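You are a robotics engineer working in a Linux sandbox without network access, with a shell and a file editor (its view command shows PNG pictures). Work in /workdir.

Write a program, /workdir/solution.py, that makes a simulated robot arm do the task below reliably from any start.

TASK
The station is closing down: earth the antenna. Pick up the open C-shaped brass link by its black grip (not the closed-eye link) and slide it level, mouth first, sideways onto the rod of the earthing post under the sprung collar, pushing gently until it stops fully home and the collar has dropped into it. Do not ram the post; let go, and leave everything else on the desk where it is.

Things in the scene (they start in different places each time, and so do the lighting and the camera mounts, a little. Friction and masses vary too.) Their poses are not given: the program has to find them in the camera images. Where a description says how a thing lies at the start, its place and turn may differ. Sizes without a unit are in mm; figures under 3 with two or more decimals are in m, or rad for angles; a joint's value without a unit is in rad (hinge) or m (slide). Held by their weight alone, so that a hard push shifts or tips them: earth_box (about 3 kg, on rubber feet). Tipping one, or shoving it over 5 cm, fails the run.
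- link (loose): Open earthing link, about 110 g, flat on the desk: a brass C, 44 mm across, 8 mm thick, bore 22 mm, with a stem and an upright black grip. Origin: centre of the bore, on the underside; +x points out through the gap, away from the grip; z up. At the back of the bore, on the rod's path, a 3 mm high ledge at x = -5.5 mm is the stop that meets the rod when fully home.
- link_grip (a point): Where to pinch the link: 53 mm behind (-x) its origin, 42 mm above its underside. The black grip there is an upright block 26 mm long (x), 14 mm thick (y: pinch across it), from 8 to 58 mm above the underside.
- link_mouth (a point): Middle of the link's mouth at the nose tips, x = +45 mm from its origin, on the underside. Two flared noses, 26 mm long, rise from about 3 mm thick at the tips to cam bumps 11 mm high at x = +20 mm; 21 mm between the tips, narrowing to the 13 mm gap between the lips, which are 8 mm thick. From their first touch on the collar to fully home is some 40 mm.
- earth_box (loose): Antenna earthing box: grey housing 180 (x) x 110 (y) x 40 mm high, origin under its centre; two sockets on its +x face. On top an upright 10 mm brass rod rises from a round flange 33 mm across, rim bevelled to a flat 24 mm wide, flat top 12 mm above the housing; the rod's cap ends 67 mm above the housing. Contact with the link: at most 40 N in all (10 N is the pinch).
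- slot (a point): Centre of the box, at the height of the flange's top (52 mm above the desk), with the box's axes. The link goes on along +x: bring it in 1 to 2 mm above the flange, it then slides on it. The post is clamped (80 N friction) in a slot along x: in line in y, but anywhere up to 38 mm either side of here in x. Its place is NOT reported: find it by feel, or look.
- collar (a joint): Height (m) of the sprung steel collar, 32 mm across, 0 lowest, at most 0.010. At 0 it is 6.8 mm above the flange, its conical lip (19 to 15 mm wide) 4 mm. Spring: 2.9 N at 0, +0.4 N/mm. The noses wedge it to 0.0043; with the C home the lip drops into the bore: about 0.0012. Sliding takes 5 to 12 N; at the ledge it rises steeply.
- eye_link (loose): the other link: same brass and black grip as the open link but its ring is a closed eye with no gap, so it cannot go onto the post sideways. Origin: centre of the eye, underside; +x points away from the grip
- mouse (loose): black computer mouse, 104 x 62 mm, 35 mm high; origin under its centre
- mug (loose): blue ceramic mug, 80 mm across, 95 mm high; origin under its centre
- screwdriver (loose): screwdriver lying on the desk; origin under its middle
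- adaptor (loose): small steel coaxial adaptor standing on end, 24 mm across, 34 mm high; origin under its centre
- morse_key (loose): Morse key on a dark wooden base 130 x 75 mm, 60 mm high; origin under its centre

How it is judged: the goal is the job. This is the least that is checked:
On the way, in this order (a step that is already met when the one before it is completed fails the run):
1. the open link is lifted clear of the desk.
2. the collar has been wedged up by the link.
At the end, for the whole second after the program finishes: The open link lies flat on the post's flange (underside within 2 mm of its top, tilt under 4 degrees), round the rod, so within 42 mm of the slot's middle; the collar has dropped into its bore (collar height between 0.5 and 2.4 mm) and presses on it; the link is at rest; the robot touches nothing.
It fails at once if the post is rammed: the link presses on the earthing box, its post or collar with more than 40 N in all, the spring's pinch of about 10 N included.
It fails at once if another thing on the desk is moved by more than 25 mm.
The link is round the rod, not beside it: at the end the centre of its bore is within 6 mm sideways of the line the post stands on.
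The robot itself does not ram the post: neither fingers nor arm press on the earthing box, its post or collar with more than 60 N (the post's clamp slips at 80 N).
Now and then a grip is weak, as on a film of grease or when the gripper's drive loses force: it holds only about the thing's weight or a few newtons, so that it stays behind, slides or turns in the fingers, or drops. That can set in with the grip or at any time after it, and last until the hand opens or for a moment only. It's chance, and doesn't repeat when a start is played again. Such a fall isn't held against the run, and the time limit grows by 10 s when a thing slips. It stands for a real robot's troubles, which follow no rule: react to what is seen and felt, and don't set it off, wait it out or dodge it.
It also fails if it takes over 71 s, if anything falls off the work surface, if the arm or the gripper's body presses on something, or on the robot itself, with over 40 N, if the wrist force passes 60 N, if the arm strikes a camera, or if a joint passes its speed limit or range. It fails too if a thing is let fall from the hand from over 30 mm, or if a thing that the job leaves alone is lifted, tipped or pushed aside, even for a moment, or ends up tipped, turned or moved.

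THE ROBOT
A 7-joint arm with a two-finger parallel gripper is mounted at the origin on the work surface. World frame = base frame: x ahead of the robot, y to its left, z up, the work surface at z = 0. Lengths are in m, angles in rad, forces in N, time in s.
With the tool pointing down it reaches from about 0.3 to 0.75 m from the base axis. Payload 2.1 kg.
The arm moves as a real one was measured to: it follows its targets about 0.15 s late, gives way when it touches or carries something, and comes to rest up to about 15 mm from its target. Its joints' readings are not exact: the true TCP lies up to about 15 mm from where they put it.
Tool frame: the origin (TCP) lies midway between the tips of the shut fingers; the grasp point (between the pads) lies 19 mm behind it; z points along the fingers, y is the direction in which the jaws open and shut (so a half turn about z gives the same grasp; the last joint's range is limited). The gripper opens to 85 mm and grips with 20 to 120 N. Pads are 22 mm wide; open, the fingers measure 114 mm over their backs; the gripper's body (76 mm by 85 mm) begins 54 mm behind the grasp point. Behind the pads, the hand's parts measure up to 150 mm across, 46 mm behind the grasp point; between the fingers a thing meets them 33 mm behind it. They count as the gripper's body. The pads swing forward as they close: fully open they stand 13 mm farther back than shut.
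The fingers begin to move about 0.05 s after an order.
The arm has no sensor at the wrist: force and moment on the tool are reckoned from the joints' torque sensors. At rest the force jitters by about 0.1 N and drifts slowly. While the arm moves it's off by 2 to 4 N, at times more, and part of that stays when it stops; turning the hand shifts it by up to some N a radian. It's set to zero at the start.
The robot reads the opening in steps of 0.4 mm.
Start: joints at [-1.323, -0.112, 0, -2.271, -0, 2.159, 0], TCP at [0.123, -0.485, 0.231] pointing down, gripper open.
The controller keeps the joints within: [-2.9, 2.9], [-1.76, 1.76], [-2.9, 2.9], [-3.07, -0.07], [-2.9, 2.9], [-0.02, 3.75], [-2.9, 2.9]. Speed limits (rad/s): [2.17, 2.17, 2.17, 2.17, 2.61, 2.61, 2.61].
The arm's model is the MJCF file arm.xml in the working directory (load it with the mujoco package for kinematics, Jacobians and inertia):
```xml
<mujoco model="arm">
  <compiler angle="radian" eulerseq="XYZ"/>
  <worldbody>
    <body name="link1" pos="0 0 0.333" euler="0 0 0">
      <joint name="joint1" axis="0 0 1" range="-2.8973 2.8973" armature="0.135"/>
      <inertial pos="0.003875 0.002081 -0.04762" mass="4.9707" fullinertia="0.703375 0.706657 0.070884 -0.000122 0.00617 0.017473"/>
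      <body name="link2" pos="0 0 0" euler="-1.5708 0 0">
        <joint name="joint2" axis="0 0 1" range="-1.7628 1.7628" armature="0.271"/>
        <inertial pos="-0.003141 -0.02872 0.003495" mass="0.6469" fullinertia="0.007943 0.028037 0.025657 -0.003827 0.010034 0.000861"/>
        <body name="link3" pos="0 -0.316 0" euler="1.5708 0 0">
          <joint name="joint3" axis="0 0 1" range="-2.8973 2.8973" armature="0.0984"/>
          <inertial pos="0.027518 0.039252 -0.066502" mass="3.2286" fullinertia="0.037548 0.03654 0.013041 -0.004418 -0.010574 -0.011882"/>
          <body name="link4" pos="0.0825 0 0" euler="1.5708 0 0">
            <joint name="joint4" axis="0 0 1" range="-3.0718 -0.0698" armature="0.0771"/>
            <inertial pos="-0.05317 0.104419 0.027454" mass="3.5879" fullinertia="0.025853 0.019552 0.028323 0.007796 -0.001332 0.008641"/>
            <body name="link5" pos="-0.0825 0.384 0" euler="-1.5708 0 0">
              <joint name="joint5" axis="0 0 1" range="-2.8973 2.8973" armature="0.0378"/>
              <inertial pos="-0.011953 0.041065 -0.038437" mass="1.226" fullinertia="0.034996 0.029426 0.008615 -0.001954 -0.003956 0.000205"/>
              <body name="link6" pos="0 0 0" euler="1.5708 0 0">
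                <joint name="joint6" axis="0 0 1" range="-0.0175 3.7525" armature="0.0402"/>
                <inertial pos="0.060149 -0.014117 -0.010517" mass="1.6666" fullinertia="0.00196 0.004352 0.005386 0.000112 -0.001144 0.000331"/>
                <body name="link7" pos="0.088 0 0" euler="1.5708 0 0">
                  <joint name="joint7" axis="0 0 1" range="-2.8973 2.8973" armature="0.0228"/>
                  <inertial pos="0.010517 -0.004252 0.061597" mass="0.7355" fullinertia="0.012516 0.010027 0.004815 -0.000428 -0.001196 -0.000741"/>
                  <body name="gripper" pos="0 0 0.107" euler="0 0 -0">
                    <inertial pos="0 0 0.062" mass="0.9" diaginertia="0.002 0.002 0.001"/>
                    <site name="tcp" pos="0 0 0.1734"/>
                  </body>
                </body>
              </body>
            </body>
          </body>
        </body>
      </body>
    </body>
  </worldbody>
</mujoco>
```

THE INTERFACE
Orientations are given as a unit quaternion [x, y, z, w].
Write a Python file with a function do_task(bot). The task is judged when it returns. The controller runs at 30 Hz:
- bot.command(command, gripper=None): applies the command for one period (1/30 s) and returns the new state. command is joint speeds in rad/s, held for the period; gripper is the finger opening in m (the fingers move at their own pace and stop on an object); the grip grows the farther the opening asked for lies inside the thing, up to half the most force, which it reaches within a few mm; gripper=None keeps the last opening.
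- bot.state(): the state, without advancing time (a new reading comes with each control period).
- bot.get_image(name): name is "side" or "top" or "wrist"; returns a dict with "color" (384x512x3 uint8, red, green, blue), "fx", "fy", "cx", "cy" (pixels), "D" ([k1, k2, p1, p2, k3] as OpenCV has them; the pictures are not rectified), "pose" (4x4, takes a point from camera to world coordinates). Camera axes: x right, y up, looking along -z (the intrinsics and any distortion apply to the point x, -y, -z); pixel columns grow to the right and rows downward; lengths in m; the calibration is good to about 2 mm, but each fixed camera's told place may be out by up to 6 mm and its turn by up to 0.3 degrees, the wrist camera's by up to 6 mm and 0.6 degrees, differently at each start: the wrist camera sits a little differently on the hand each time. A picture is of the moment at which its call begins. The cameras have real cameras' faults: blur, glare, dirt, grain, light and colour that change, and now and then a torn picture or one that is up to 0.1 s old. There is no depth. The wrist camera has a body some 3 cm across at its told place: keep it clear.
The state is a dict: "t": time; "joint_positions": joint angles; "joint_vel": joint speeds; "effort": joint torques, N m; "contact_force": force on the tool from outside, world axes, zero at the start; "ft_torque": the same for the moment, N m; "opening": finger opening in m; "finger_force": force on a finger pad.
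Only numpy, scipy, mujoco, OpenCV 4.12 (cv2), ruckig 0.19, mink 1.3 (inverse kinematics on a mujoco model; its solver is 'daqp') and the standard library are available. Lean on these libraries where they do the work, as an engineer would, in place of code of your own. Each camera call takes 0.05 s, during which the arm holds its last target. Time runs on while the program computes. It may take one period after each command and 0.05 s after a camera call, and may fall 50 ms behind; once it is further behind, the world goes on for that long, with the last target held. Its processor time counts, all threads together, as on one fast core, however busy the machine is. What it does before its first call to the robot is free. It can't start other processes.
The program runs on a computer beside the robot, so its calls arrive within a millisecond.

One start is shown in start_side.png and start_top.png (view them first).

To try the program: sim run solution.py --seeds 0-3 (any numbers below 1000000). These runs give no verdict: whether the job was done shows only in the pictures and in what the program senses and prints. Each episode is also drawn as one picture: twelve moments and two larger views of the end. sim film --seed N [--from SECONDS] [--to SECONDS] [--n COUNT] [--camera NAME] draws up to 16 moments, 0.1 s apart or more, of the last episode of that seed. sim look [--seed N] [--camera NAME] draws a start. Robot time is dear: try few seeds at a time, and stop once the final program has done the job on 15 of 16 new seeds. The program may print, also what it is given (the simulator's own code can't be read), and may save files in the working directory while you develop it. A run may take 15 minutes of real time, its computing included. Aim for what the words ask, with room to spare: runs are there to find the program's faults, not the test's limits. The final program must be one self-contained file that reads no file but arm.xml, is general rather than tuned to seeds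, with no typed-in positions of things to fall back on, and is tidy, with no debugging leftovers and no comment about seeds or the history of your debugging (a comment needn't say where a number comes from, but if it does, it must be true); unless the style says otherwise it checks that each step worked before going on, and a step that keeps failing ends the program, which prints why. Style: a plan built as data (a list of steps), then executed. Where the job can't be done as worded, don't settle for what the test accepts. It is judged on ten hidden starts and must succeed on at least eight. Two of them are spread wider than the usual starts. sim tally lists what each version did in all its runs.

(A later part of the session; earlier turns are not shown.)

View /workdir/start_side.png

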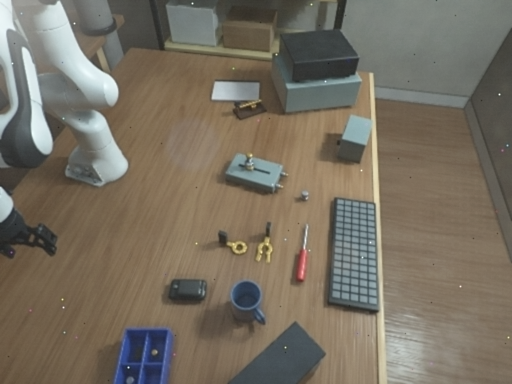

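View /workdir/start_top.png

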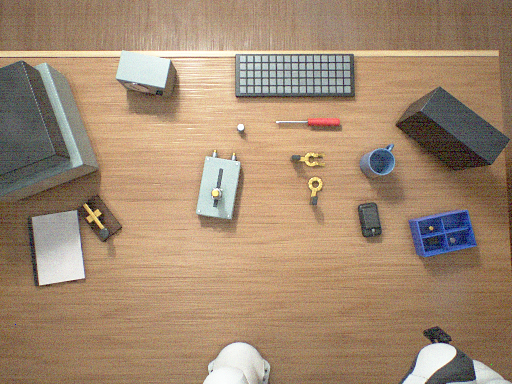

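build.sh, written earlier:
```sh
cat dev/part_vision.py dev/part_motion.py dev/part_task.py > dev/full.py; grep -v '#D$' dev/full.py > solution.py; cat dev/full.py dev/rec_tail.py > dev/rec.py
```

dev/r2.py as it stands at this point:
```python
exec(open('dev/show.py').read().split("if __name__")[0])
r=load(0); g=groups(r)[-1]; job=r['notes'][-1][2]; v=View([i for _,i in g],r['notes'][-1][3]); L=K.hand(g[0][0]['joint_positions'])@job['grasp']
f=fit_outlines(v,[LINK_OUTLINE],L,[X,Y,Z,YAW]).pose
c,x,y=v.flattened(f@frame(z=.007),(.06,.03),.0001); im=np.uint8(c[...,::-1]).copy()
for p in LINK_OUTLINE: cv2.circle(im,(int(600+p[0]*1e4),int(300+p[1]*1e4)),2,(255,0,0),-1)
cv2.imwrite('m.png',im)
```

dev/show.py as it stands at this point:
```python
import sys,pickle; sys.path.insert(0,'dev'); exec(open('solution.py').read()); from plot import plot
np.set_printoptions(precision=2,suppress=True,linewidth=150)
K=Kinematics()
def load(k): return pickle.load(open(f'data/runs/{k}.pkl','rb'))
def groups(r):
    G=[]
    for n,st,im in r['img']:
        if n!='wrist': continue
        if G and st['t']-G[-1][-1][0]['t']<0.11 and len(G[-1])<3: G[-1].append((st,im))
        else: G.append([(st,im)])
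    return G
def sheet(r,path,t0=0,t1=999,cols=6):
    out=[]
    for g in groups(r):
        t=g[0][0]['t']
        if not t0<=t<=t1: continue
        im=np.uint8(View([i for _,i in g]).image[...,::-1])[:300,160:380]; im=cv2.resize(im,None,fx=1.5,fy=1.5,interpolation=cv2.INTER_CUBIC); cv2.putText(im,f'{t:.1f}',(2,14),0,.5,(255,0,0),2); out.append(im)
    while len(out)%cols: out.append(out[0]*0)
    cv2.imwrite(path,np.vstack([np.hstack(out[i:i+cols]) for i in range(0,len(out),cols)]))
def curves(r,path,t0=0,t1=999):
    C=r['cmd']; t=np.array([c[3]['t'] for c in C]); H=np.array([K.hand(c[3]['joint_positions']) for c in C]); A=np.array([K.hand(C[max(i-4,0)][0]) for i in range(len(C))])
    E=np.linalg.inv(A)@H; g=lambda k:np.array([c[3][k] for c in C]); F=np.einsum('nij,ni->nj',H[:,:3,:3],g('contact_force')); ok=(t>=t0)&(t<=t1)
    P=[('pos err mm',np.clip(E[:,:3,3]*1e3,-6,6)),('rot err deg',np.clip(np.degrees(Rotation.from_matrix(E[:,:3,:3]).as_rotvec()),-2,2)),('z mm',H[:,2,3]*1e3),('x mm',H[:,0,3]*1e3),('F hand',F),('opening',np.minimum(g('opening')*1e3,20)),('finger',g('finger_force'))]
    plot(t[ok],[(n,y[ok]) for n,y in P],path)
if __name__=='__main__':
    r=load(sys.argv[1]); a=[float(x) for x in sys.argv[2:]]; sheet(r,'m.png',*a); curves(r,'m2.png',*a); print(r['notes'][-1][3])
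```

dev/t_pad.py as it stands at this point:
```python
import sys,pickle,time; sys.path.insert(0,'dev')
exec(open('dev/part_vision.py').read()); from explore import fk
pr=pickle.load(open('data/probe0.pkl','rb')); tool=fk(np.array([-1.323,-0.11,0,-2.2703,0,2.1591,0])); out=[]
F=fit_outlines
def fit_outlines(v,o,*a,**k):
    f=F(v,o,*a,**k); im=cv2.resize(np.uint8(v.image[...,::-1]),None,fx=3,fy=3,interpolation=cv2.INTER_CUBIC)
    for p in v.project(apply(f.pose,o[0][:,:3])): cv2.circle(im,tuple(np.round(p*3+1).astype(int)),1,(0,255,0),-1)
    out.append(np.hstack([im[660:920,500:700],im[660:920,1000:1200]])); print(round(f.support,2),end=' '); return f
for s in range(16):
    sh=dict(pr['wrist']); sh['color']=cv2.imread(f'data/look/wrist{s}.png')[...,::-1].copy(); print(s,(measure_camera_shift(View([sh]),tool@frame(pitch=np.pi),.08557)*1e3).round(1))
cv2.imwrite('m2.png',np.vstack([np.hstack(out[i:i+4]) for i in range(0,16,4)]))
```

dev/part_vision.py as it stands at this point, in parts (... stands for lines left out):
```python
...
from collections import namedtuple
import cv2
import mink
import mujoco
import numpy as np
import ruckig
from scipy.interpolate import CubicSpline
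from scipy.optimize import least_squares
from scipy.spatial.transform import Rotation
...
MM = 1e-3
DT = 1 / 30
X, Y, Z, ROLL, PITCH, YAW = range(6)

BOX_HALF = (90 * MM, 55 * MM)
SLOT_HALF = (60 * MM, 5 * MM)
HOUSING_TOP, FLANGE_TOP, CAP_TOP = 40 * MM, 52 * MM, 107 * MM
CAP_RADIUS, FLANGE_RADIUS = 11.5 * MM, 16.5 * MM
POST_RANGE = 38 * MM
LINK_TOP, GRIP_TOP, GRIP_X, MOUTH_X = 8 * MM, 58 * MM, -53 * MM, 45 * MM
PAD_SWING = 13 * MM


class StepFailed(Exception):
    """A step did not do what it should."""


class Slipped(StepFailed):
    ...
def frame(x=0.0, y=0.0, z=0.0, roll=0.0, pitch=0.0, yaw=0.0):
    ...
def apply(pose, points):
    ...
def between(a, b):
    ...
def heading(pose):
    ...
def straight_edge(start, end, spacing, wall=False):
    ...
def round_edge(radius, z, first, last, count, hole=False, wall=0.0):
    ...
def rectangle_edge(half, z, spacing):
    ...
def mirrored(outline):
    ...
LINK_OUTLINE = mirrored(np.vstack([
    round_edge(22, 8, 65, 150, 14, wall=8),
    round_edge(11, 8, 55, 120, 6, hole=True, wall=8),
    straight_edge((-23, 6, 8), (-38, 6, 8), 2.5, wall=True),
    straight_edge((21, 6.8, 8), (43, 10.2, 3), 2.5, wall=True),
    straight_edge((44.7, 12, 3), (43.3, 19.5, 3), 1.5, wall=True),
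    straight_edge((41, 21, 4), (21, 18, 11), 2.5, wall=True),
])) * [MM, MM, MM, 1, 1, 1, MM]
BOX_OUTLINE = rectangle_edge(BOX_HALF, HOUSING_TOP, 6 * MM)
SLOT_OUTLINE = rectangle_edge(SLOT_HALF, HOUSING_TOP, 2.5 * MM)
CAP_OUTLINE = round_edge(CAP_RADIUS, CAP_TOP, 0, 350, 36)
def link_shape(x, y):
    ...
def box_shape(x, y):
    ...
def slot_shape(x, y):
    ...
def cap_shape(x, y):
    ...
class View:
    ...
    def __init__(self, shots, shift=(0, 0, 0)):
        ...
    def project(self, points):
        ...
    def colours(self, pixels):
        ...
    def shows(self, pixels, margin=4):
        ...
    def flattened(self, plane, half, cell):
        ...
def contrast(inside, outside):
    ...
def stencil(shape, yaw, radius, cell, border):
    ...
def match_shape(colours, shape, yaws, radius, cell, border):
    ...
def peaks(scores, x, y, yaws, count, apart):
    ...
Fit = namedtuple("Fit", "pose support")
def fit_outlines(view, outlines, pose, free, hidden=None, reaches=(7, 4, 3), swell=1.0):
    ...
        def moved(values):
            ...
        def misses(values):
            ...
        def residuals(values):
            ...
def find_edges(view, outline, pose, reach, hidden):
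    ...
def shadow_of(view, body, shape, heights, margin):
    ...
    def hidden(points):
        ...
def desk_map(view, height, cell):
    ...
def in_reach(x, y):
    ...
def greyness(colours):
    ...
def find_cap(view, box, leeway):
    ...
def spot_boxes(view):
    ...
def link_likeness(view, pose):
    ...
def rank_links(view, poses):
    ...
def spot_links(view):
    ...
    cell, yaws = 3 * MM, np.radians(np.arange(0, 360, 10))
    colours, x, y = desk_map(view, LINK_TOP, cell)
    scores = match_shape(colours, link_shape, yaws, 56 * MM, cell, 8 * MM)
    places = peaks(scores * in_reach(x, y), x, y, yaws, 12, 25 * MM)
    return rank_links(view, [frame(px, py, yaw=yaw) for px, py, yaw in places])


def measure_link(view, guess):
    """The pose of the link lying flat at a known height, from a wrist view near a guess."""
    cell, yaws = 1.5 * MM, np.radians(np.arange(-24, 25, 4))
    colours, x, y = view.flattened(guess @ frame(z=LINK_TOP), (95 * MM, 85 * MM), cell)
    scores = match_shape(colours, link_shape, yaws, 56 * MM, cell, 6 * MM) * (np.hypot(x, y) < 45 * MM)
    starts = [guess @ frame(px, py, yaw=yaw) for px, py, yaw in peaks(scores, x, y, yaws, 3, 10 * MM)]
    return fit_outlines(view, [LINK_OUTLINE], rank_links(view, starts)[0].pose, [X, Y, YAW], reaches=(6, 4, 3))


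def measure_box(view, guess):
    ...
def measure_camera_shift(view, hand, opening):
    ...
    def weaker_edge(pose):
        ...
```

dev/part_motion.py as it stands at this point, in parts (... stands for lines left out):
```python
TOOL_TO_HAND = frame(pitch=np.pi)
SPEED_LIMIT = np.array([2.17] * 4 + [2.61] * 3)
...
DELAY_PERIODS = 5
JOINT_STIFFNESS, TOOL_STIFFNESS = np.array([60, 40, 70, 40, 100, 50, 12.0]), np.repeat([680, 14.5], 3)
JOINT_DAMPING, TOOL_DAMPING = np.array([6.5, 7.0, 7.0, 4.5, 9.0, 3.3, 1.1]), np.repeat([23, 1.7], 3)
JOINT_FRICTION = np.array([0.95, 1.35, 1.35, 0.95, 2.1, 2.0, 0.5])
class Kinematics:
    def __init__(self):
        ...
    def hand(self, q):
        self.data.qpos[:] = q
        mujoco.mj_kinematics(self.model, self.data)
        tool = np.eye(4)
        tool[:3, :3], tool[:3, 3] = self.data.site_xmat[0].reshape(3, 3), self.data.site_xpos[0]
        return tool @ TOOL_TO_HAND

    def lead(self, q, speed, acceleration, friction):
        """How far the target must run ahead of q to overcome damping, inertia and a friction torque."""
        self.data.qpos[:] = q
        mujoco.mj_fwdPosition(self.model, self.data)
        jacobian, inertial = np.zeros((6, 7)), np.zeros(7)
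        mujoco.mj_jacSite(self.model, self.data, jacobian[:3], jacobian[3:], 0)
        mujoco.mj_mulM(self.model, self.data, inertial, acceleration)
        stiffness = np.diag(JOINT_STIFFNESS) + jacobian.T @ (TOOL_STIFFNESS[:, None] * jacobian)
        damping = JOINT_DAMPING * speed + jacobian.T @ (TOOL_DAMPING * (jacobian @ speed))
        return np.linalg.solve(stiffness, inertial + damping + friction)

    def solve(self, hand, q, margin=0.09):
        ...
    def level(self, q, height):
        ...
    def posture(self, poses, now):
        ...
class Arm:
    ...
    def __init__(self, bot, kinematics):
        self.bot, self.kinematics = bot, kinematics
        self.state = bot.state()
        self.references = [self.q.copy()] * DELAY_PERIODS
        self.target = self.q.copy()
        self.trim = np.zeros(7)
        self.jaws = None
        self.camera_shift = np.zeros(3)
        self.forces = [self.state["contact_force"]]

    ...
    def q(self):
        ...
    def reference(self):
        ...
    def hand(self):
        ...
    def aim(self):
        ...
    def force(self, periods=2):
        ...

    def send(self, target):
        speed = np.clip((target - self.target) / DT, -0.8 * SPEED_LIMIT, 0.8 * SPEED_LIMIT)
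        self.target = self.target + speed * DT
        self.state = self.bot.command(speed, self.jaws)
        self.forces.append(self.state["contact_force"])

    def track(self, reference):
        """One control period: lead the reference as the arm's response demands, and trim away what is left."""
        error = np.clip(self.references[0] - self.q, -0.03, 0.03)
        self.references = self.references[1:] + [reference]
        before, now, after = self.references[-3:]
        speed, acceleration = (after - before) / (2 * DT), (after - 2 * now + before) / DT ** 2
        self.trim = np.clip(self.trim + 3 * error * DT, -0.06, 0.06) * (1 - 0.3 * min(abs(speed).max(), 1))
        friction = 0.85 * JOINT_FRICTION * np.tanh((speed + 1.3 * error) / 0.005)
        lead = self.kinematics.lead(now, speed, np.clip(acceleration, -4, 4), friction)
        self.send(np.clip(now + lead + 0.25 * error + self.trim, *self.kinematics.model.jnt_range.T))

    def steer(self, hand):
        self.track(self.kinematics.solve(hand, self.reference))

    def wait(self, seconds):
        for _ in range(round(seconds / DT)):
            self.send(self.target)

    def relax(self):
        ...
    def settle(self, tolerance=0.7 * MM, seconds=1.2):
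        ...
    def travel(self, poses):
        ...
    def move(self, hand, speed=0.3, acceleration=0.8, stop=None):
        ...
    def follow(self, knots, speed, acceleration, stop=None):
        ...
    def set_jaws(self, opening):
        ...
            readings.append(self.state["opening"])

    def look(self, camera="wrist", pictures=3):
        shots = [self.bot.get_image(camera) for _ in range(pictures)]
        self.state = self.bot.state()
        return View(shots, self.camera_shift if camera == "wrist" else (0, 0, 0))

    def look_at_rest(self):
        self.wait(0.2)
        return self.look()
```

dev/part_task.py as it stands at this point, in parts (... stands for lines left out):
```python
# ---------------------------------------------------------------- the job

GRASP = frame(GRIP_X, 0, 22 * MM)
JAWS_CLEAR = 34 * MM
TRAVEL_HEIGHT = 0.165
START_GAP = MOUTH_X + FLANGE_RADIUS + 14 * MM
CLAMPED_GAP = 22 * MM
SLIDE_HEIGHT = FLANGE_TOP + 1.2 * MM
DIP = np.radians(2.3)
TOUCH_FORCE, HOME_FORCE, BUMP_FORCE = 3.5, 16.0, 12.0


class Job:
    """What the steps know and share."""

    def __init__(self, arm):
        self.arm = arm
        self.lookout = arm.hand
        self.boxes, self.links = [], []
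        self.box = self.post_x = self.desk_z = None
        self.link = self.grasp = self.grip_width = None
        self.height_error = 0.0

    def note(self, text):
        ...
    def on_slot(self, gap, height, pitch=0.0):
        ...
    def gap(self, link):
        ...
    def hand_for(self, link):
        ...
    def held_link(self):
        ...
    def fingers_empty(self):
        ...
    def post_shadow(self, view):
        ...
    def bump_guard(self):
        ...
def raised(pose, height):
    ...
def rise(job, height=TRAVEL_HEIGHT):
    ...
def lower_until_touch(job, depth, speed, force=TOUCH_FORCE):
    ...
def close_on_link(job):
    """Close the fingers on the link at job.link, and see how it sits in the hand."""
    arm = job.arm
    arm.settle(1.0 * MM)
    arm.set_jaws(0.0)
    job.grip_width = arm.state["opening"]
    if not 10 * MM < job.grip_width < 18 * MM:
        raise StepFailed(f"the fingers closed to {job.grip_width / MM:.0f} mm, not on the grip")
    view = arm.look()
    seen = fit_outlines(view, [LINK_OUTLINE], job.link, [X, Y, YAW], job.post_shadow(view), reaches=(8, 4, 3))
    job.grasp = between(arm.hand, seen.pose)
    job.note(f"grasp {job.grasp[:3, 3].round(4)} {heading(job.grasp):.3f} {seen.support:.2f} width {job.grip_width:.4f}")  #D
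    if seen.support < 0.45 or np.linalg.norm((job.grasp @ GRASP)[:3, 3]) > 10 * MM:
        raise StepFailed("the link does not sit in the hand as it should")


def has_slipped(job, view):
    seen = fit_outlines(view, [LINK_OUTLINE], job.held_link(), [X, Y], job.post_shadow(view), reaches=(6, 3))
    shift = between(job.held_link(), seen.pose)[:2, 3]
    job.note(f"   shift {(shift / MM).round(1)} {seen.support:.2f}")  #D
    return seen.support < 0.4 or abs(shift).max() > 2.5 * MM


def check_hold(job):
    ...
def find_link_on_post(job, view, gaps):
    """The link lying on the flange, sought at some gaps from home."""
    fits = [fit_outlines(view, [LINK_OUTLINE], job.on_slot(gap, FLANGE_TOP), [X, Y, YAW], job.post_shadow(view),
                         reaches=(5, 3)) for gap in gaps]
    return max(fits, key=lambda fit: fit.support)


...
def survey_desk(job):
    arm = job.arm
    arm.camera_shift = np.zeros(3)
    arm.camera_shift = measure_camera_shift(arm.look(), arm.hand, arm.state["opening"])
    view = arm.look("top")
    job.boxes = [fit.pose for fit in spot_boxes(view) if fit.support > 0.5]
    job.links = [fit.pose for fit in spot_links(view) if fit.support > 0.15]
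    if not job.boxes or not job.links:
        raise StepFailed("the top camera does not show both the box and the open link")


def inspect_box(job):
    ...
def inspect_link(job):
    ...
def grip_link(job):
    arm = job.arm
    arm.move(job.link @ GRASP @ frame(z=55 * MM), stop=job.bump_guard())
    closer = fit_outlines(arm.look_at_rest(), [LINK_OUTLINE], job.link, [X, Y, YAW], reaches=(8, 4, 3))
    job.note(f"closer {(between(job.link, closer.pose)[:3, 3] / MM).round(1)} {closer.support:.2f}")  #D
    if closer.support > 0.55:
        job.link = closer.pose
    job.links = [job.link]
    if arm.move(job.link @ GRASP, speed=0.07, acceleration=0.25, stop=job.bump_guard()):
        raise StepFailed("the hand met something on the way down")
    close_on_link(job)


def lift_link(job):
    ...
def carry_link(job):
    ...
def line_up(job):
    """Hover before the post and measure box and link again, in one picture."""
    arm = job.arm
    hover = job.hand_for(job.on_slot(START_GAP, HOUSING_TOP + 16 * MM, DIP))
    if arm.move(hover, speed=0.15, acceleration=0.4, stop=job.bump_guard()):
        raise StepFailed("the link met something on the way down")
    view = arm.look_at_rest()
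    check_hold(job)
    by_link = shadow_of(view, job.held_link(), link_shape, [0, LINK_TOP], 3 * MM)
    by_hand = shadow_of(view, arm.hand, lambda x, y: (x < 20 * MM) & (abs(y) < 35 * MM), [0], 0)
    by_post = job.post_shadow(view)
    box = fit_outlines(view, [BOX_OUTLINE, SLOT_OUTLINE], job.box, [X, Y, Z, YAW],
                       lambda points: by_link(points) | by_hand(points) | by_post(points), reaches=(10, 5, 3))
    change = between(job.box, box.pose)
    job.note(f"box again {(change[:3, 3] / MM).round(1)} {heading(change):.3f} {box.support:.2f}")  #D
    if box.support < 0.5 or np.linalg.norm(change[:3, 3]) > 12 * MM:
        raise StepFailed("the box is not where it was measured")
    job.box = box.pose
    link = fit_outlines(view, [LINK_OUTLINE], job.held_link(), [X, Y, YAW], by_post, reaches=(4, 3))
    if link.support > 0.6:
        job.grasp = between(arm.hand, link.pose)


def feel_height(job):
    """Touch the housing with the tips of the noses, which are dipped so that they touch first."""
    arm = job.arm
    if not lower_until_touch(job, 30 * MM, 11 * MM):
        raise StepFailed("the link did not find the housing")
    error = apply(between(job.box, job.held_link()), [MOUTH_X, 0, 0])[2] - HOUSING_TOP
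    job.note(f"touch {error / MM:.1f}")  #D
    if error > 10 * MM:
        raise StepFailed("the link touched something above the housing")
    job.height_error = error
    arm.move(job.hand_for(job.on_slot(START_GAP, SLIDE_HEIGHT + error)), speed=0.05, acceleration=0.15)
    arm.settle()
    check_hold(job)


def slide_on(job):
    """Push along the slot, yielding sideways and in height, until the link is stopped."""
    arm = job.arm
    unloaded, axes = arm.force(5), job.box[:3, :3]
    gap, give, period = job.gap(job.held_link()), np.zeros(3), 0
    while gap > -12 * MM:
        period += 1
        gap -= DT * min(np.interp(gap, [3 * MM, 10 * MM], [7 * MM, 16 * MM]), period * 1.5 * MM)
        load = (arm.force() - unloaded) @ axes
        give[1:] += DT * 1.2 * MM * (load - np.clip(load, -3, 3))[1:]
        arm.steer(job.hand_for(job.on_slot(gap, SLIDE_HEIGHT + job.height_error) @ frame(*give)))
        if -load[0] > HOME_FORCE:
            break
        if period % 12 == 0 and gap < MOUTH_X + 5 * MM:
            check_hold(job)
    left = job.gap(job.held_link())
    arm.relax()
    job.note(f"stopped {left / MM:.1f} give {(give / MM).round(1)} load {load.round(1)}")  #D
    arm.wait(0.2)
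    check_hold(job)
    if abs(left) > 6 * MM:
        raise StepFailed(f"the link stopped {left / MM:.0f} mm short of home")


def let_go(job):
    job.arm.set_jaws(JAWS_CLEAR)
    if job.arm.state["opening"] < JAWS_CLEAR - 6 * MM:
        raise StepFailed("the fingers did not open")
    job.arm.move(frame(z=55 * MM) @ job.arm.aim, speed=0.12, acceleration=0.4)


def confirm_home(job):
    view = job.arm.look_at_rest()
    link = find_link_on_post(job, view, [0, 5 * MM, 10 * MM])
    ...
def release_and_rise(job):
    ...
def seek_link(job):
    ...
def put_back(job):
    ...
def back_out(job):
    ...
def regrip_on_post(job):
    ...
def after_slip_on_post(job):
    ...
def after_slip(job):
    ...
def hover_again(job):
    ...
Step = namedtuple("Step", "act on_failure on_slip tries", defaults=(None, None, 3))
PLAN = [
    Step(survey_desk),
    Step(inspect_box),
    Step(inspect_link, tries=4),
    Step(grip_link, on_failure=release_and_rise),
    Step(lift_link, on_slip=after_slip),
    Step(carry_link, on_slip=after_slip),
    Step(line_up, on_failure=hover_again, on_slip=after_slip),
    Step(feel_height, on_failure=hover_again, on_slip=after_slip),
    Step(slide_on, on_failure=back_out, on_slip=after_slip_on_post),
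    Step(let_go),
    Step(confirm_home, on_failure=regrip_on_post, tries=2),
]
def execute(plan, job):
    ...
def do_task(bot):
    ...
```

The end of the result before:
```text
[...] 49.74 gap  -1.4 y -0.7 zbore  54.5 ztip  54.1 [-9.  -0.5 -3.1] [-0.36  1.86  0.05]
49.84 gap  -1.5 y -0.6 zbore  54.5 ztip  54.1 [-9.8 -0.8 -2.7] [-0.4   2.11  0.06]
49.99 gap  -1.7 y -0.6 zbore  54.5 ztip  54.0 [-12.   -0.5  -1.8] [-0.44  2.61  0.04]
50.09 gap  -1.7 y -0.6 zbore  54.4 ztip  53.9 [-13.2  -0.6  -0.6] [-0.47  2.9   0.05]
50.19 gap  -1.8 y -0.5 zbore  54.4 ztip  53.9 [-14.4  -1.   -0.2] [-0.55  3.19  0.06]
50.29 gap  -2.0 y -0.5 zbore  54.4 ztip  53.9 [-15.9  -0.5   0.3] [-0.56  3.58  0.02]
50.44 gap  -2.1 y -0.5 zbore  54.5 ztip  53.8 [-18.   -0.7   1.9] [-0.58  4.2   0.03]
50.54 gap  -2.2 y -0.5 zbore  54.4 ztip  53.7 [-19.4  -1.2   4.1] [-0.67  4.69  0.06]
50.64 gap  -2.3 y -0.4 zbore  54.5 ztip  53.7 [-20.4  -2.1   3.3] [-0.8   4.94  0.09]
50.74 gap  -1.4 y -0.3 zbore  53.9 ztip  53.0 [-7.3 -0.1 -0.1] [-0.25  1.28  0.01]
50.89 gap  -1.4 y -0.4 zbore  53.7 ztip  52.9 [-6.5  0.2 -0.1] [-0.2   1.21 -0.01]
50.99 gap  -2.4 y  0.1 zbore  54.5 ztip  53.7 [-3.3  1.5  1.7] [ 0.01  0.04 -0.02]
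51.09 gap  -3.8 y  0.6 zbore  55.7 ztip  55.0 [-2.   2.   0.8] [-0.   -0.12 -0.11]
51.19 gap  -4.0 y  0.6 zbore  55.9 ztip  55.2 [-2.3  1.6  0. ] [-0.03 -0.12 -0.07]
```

```bash
cd /workdir; cat > dev/r3.py <<'E'
exec(open('dev/show.py').read().split("if __name__")[0])
for k in (0,1):
  r=load(k); G=groups(r); sh=r['notes'][-1][3]; job=r['notes'][-1][2]; out=[]
  for g in G[1:10]:
    v=View([i for _,i in g],sh); t=g[0][0]['t']; H=K.hand(g[0][0]['joint_positions'])
    if t<5 or t>17:
        f=fit_outlines(v,[BOX_OUTLINE,SLOT_OUTLINE],job['box'],[0,1,2,3,4,5],reaches=(8,4,3,3)); print(t,'box rpy',Rotation.from_matrix(f.pose[:3,:3]).as_euler('xyz',degrees=True),f.pose[:3,3]*1e3,f.support)
    if t>11.2:
        f=fit_outlines(v,[LINK_OUTLINE],H@job['grasp'],[0,1,2,5],reaches=(8,4,3,3)); print(t,'link',between(H,f.pose)[:3,3]*1e3,f.support)
        im=cv2.resize(np.uint8(v.image[50:290,230:330,::-1]),None,fx=3,fy=3,interpolation=cv2.INTER_CUBIC); im[::60,::4]=255; out.append(im)
cv2.imwrite('m.png',np.hstack(out))
E
python dev/r3.py
```

View /workdir/m.png

```bash
cd /workdir; sim film --seed 1 --from 22 --to 54 --n 4 --camera side
```

View /workdir/pics/film_5_1.png

```text
4.5917 box rpy [-3.36 -0.23 18.31] [703.64 120.53   4.54] 0.8478260869565217
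11.9 link [ 51.82  -1.31 -64.55] 0.7448979591836735
14.85 link [ 51.66   0.63 -25.78] 0.8469387755102041
15.9 link [ 51.99   0.04 -28.14] 0.6836734693877551
17.05 box rpy [16.1  -4.16  9.98] [709.46 139.88   7.32] 0.4411764705882353
17.05 link [ 51.96  -0.1  -31.68] 0.9285714285714286
21.0667 box rpy [ 4.29 -0.17 18.39] [700.7  125.53  16.52] 0.6428571428571429
21.0667 link [ 51.54  -0.33 -32.66] 0.9693877551020408
21.2167 box rpy [ 5.64 -0.44 18.2 ] [700.52 126.05  16.88] 0.6146788990825688
21.2167 link [ 51.53  -0.32 -32.59] 0.9591836734693877
3.8333 box rpy [-3.24 -0.16 18.24] [703.9  120.23   4.76] 0.8586956521739131
11.4333 link [52.09  1.14 -9.99] 0.7142857142857143
12.4167 link [ 52.39   0.61 -15.69] 0.6326530612244898
13.6 link [ 52.58   0.62 -17.38] 0.9795918367346939
17.5167 box rpy [-0.21 -1.28 18.48] [703.68 124.08   2.14] 0.5945945945945946
17.5167 link [ 52.23   0.31 -17.69] 0.9081632653061225
19.0333 box rpy [ 2.99  0.17 17.94] [700.55 125.89  14.26] 0.717948717948718
19.0333 link [ 52.    -0.2  -18.63] 0.9693877551020408
19.1833 box rpy [ 2.77  1.04 17.91] [699.75 125.67  15.32] 0.7307692307692307
19.1833 link [ 52.16   0.3  -19.12] 0.9489795918367347
```

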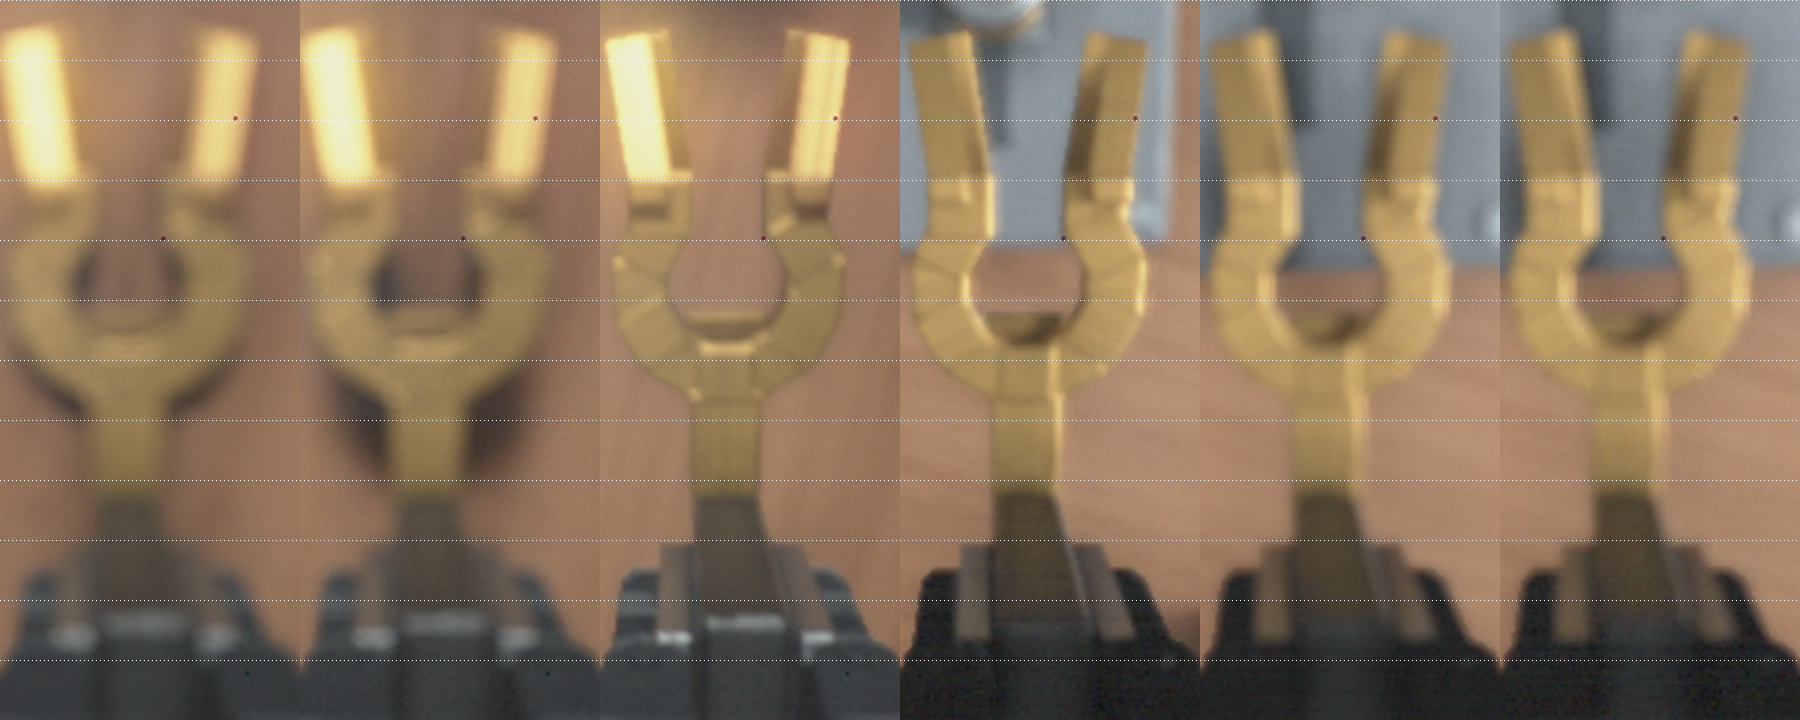

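```text
picture: /workdir/pics/part_0_1.png
```

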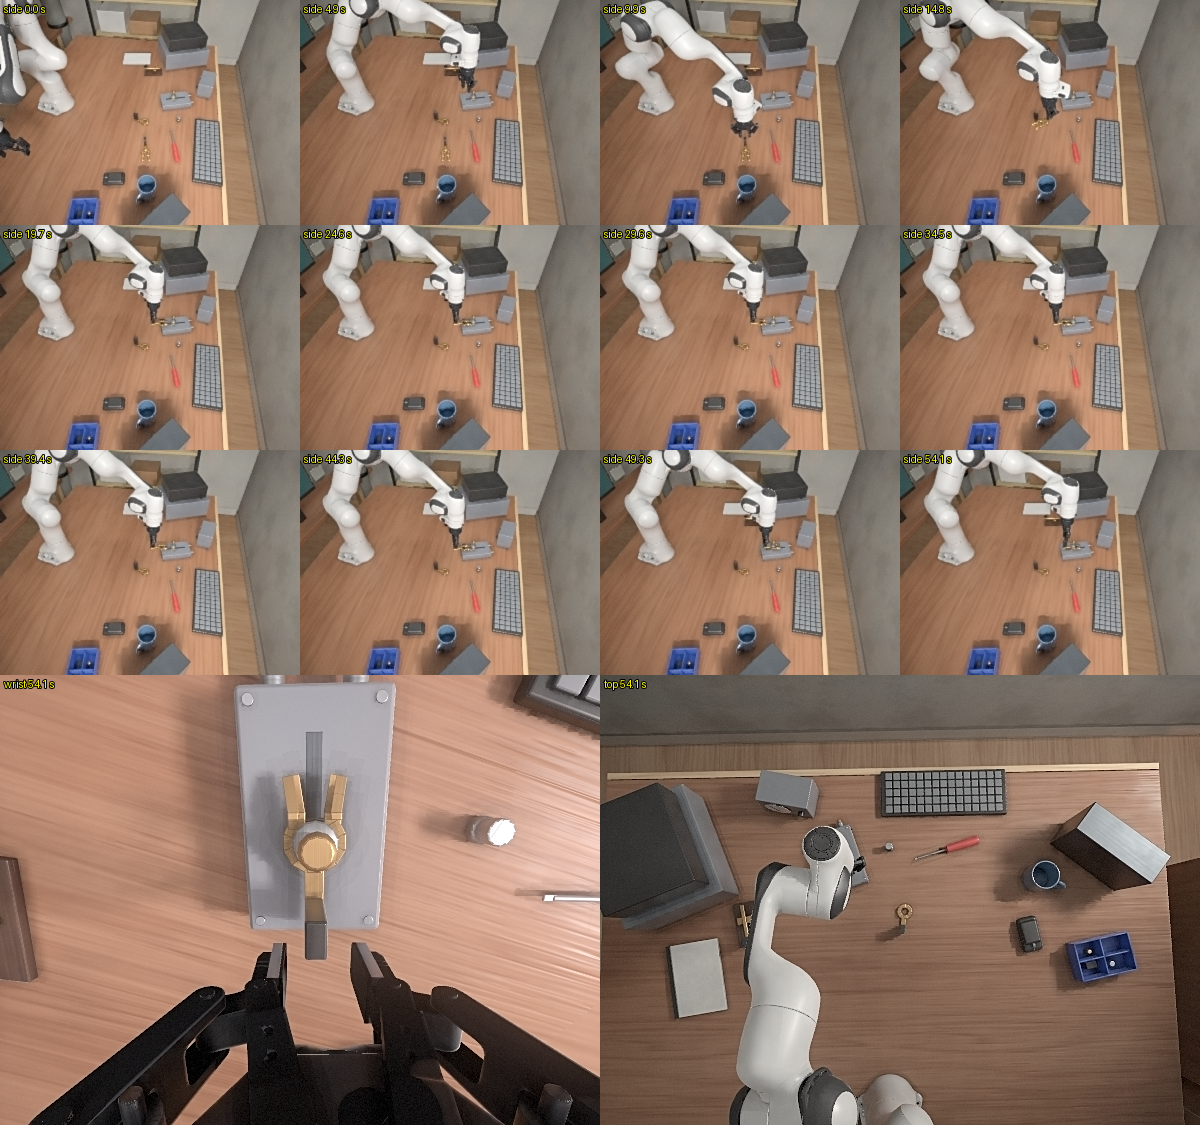

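```bash
cd /workdir; python - <<'E'
def edit(p,*pairs):
    s=open(p).read()
    for a,b in pairs:
        assert a in s,a
        s=s.replace(a,b)
    open(p,'w').write(s)
edit('dev/part_vision.py',
('def measure_link(view, guess):','''def fit_link(view, guess, hidden=None, reaches=(7, 4, 3)):
    """Refine the link's pose at the height of a guess: glints make its apparent size a poor guide to that."""
    pose, support = fit_outlines(view, [LINK_OUTLINE], guess, [X, Y, Z, YAW], hidden, reaches)
    eye, middle = view.pose[:3, 3], apply(pose, LINK_MIDDLE)
    depth_ratio = (apply(guess, LINK_MIDDLE) - eye)[2] / (middle - eye)[2]
    support *= abs(depth_ratio - 1) < 0.15
    return Fit(frame(*(middle - eye) * (depth_ratio - 1)) @ pose, support)


def measure_link(view, guess):'''),
("fit_outlines(view, [LINK_OUTLINE], rank_links(view, starts)[0].pose, [X, Y, YAW], reaches=(6, 4, 3))","fit_link(view, rank_links(view, starts)[0].pose)"),
("PAD_SWING =","LINK_MIDDLE = (10 * MM, 0, 6 * MM)\nPAD_SWING ="))
edit('dev/part_motion.py',
("def lead(self, q, speed, acceleration, friction):","def lead(self, q, speed, acceleration, friction, wrench):"),
("overcome damping, inertia and a friction torque.","overcome damping, inertia and friction and to exert a wrench."),
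("inertial + damping + friction)","inertial + damping + friction + jacobian.T @ wrench)"),
("def track(self, reference):","def track(self, reference, wrench=(0,) * 6):"),
("-4, 4), friction)","-4, 4), friction, wrench)"),
('''    def steer(self, hand):
        self.track(self.kinematics.solve(hand, self.reference))''','''    def steer(self, hand, wrench=(0,) * 6):
        self.track(self.kinematics.solve(hand, self.reference), wrench)'''),
("        self.camera_shift = np.zeros(3)\n","        self.camera_shift = np.zeros(3)\n        self.camera_mount = None\n"),
('''    def look_at_rest(self):''','''    def calibrate_camera(self):
        self.camera_shift = np.zeros(3)
        view = self.look()
        self.camera_shift = measure_camera_shift(view, self.hand, self.state["opening"])
        self.camera_mount = between(self.hand, view.pose @ frame(*self.camera_shift))

    def hand_in(self, view):
        """Where the hand was when a wrist view was taken."""
        return view.pose @ np.linalg.inv(self.camera_mount)

    def look_at_rest(self):'''))
edit('dev/part_task.py',
('''    arm.camera_shift = np.zeros(3)
    arm.camera_shift = measure_camera_shift(arm.look(), arm.hand, arm.state["opening"])
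''','    arm.calibrate_camera()\n'),
("fit_outlines(view, [LINK_OUTLINE], job.link, [X, Y, YAW], job.post_shadow(view), reaches=(8, 4, 3))","fit_link(view, job.link, job.post_shadow(view))"),
("job.grasp = between(arm.hand, seen.pose)","job.grasp = between(arm.hand_in(view), seen.pose)"),
('''    seen = fit_outlines(view, [LINK_OUTLINE], job.held_link(), [X, Y], job.post_shadow(view), reaches=(6, 3))
    shift = between(job.held_link(), seen.pose)[:2, 3]''','''    expected = job.arm.hand_in(view) @ job.grasp
    seen = fit_link(view, expected, job.post_shadow(view), reaches=(6, 3))
    shift = between(expected, seen.pose)[:2, 3]'''),
('''    fits = [fit_outlines(view, [LINK_OUTLINE], job.on_slot(gap, FLANGE_TOP), [X, Y, YAW], job.post_shadow(view),
                         reaches=(5, 3)) for gap in gaps]''','''    fits = [fit_link(view, job.on_slot(gap, FLANGE_TOP), job.post_shadow(view)) for gap in gaps]'''),
("fit_outlines(arm.look_at_rest(), [LINK_OUTLINE], job.link, [X, Y, YAW], reaches=(8, 4, 3))","fit_link(arm.look_at_rest(), job.link, reaches=(9, 5, 3))"),
('''    link = fit_outlines(view, [LINK_OUTLINE], job.held_link(), [X, Y, YAW], by_post, reaches=(4, 3))
    if link.support > 0.6:
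        job.grasp = between(arm.hand, link.pose)''','''    link = fit_link(view, arm.hand_in(view) @ job.grasp, by_post, reaches=(4, 3))
    if link.support > 0.6:
        job.grasp = between(arm.hand_in(view), link.pose)'''),
("DIP = np.radians(2.3)","TOUCH_DIP, SLIDE_DIP = np.radians(4.5), np.radians(0.7)"),
("HOUSING_TOP + 16 * MM, DIP","HOUSING_TOP + 15 * MM, TOUCH_DIP"),
("SLIDE_HEIGHT + error)","SLIDE_HEIGHT + error, SLIDE_DIP)"),
("SLIDE_HEIGHT = FLANGE_TOP + 1.2 * MM","SLIDE_HEIGHT = FLANGE_TOP + 1.3 * MM"),
("TOUCH_FORCE, HOME_FORCE, BUMP_FORCE = 3.5, 16.0, 12.0","HOME_GAP = 5 * MM\nTOUCH_FORCE, BUMP_FORCE, HOME_FORCE, JAM_FORCE = 3.2, 12.0, 13.0, 19.0"),
)
s=open('dev/part_task.py').read()
a=s.index("def slide_on"); b=s.index("def let_go")
s=s[:a]+'''def slide_on(job):
    """Push along the slot, yielding sideways and in height, until the link is stopped."""
    arm = job.arm
    unloaded, axes = arm.force(5), job.box[:3, :3]
    gap, give, period = job.gap(job.held_link()), np.zeros(3), 0
    while gap > -12 * MM:
        period += 1
        load, left = (arm.force() - unloaded) @ axes, job.gap(job.held_link())
        if -load[0] > (HOME_FORCE if left < HOME_GAP else JAM_FORCE):
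            break
        if left < MOUTH_X:
            give[1:] += DT * 1.5 * MM * (load[1:] - np.clip(load[1:], [-2.5, -4], [2.5, 2]))
        speed = np.interp(gap, np.array([2, 9, 40, 46]) * MM, np.array([6, 12, 12, 18]) * MM)
        gap -= DT * min(speed, period * 1.5 * MM)
        # Most of the push is ordered as a force: left to the arm's springs, it would dig the noses in.
        push = 0.6 * max(-(arm.force(4) - unloaded) @ axes[:, 0] - 1, 0) * axes[:, 0]
        link = job.on_slot(gap, SLIDE_HEIGHT + job.height_error, SLIDE_DIP) @ frame(*give)
        arm.steer(job.hand_for(link), np.r_[push, np.cross((link - arm.aim)[:3, 3], push)])
        if period % 14 == 0 and 0 < left < MOUTH_X + 5 * MM:
            check_hold(job)
    arm.relax()
    job.note(f"stopped {left / MM:.1f} give {(give / MM).round(1)} load {load.round(1)}")  #D
    arm.wait(0.2)
    check_hold(job)
    if abs(left) > HOME_GAP:
        raise StepFailed(f"the link stopped {left / MM:.0f} mm short of home")


'''+s[b:]
open('dev/part_task.py','w').write(s)
E
cat > dev/slide.py <<'E'
exec(open('dev/show.py').read().split("if __name__")[0])
ims=[]
for k in sys.argv[1:]:
    r=load(k); N=r['notes']
    for i,n in enumerate(N):
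        if n[1]!='slide_on': continue
        t1=([m[0] for m in N[i:] if m[1].startswith('stopped') or 'failed' in m[1]]+[N[-1][0]])[0]+.3; job=n[2]
        C=[c[3] for c in r['cmd'] if n[0]<=c[3]['t']<=t1]; t=np.array([s['t'] for s in C]); L=np.array([between(job['box'],K.hand(s['joint_positions'])@job['grasp']) for s in C]); F=np.array([s['contact_force']@job['box'][:3,:3] for s in C]); F-=F[0]
        gap=(job['post_x']-L[:,0,3])*1e3; z=(L[:,2,3]-job['height_error']-.052)*1e3
        print(k,'wedge',F[gap>6,0].min(initial=0).round(1),'home',F[:,0].min().round(1),'Fy',abs(F[:,1]).max().round(1),'Fz',F[:,2].min().round(1),F[:,2].max().round(1),'vmax',(-np.diff(gap)/np.diff(t)).max().round(),'end',gap.min().round(1))
        plot(t,[(f'{k} F, gap/5, z',np.c_[F,gap/5,z])],'/tmp/p.png',W=750,H=260); ims.append(cv2.imread('/tmp/p.png'))
if len(ims)%2: ims.append(ims[0]*0)
cv2.imwrite('m2.png',np.vstack([np.hstack(ims[i:i+2]) for i in range(0,len(ims),2)]))
E
sh dev/build.sh; sim run dev/rec.py --seeds 1-4 | grep -v "s  [a-z_]*$" | awk '/shift/{sub(/.*shift/,""); printf "%s;", $0; next}{print}'; python dev/slide.py 2 3 4 5
```

View /workdir/m2.png

```text
seed 1: ran (34.48 s, 1.18 s of it while the program computed)
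  peaks (forces smoothed over 0.04 s; joint_speed as a share of its limit): {'wrist_N': 15.53, 'joint_speed': 0.63}
  printed:
      4.1 s  box [0.7033 0.1218 0.0033] 0.320 0.97 post [-0.0149  0.0011 -0.    ] 1.00 cam [ 0.0029  0.0002 -0.0008]
      8.4 s  link [ 0.5916 -0.263   0.0033] -1.348 0.74 0.73
      9.8 s  closer [-3.  -0.1  0. ] 0.76
     11.7 s  grasp [ 0.0515  0.0004 -0.0224] 0.029 0.65 width 0.0131
 [ 0.9 -0.2] 0.71; [ 1.3 -0.1] 0.91; [ 0.9 -0.4] 0.93; [ 0.9 -0.4] 0.94;     19.3 s  box again [0.2 3.5 1.5] -0.002 0.88
     21.1 s  touch -4.5
 [-0.  -0.1] 0.94; [0.1 0.2] 0.89; [-0.   0.1] 0.94; [-0.1  0.1] 0.93; [0.1 0. ] 0.91; [ 0.  -0.1] 0.91; [0.1 0.2] 1.00; [0.1 0.2] 0.97; [0.  0.1] 0.95; [ 0.1 -0.1] 0.89; [0. 0.] 0.95;     31.0 s  stopped -2.0 give [0.  0.  2.6] load [-13.   -1.4   0.2]
 [ 0.  -0.1] 1.00;     33.1 s  final [ 2.7 -1.3] 0.90 0.53
     33.1 s  done: the link is home on the post
    log 4
seed 2: ran (33.67 s, 1.12 s of it while the program computed)
  peaks (forces smoothed over 0.04 s; joint_speed as a share of its limit): {'wrist_N': 14.34, 'joint_speed': 0.62}
  printed:
      4.0 s  box [0.5957 0.1372 0.0064] -0.288 0.97 post [0.0058 0.0007 0.0007] 1.00 cam [-0.0021 -0.0001  0.0003]
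      8.2 s  link [ 0.5409 -0.1907  0.0064] 0.590 0.81 0.83
      9.6 s  closer [1.7 1.5 0. ] 0.73
     11.5 s  grasp [ 0.0539  0.0006 -0.0225] 0.018 0.67 width 0.0131
 [ 0.1 -0.1] 0.69; [-0. -0.] 0.92; [ 0.4 -0. ] 0.88; [ 0.6 -0.1] 0.80;     19.0 s  box again [-1.9  2.5 -2.7] 0.004 0.97
     20.7 s  touch 3.2
 [-0. -0.] 0.82; [-0.8 -0.1] 0.68; [-0.7  0. ] 0.79; [-0.7  0.1] 0.89; [-1.   0.3] 0.89; [-0.9  0.3] 0.86; [-0.3  0.5] 0.78; [-0.2 -0.3] 0.79; [-0.5 -0.3] 0.75; [-0.5 -0.3] 0.74; [-0.6 -0.3] 0.81;     29.8 s  stopped -5.0 give [ 0.  -0.2  2.6] load [-13.2  -0.3   0.6]
 [-4.  -0.2] 0.85; [-4.  -0.2] 0.85;     30.2 s  slide_on failed: the link has slipped in the fingers
     32.4 s  giving up: the fingers closed to 0 mm, not on the grip
    log 5
seed 3: ran (32.62 s, 1.12 s of it while the program computed)
  peaks (forces smoothed over 0.04 s; joint_speed as a share of its limit): {'wrist_N': 14.6, 'joint_speed': 0.63}
  printed:
      4.0 s  box [0.6762 0.1996 0.0067] 0.058 0.99 post [-0.0317  0.0008 -0.0002] 1.00 cam [-0.0013  0.0007 -0.0024]
      8.0 s  link [ 0.4806 -0.0204  0.0067] 1.424 0.94 0.91
      9.4 s  closer [ 2.4  0.1 -0. ] 0.95
     11.3 s  grasp [ 0.0553  0.0006 -0.0229] 0.004 0.94 width 0.0131
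 [ 0.3 -0.4] 0.97; [ 0.3 -0.2] 1.00; [ 0.6 -0.3] 1.00; [ 0.5 -0.4] 0.92;     18.6 s  box again [-0.3  2.1 -6.6] 0.007 0.92
     20.1 s  touch 7.6
 [-0.  0.] 0.94; [-0.2  0. ] 0.77; [-0.1  0. ] 0.81; [-0.2  0.2] 0.86; [-0.   0.3] 0.95; [0.2 0.5] 0.95; [0.2 0.3] 0.91; [0.1 0.3] 0.87; [0.  0.4] 0.77; [-1.5  0.1] 0.81; [-1.6  0.1] 0.82;     29.1 s  stopped -1.9 give [0.  0.4 1.6] load [-13.2   0.9   0.3]
 [-2.4  0.3] 0.76;     31.2 s  final [-0.5  0.2] 0.88 0.83
     31.2 s  done: the link is home on the post
    log 2
seed 4: ran (31.47 s, 1.04 s of it while the program computed)
  peaks (forces smoothed over 0.04 s; joint_speed as a share of its limit): {'wrist_N': 13.36, 'joint_speed': 0.62}
  printed:
      3.8 s  box [0.5928 0.148  0.0084] -0.284 0.98 post [0.0057 0.     0.0009] 1.00 cam [-0.0013 -0.0012  0.0043]
      7.1 s  link [ 0.4716 -0.0421  0.0084] 2.251 0.94 0.91
      8.6 s  closer [ 2.3 -1.2 -0. ] 0.95
     10.8 s  grasp [ 0.0544  0.0005 -0.0225] 0.026 0.93 width 0.0131
 [-0.1 -0.3] 0.92; [0.2 0. ] 0.99; [0.7 0.1] 0.88; [0.8 0. ] 0.86;     17.3 s  box again [-1.8  2.2 -5.7] 0.002 0.99
     18.9 s  touch 8.1
 [0. 0.] 0.87; [-0.2 -0.1] 0.71; [-0.5  0.3] 0.79; [-0.6  0.4] 0.83; [-0.7  0.4] 0.89; [-0.2  0.3] 0.88; [-0.  -0.1] 0.79; [-0.1 -0.1] 0.82; [-0.2 -0.1] 0.80; [-0.5 -0.2] 0.77; [-0.4 -0.1] 0.80;     28.0 s  stopped -4.8 give [ 0.  -0.2  2.2] load [-13.1  -0.2   1.1]
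 [-1.9  0.4] 0.84;     30.1 s  final [-0.6  1. ] 0.83 0.75
     30.1 s  done: the link is home on the post
    log 3
seed 1 drawn, picture: /workdir/pics/film_9_1.png
seed 2 drawn, picture: /workdir/pics/film_9_2.png
seed 3 drawn, picture: /workdir/pics/film_9_3.png
seed 4 drawn, picture: /workdir/pics/film_9_4.png
4 run
2 wedge -15.2 home -15.2 Fy 4.4 Fz -6.5 5.1 vmax 83.0 end -2.9
3 wedge -15.0 home -15.0 Fy 2.8 Fz -4.6 5.5 vmax 92.0 end -4.8
4 wedge -16.0 home -16.0 Fy 2.5 Fz -5.4 6.6 vmax 58.0 end -2.1
5 wedge -16.7 home -16.7 Fy 4.0 Fz -4.6 7.7 vmax 95.0 end -6.1
```

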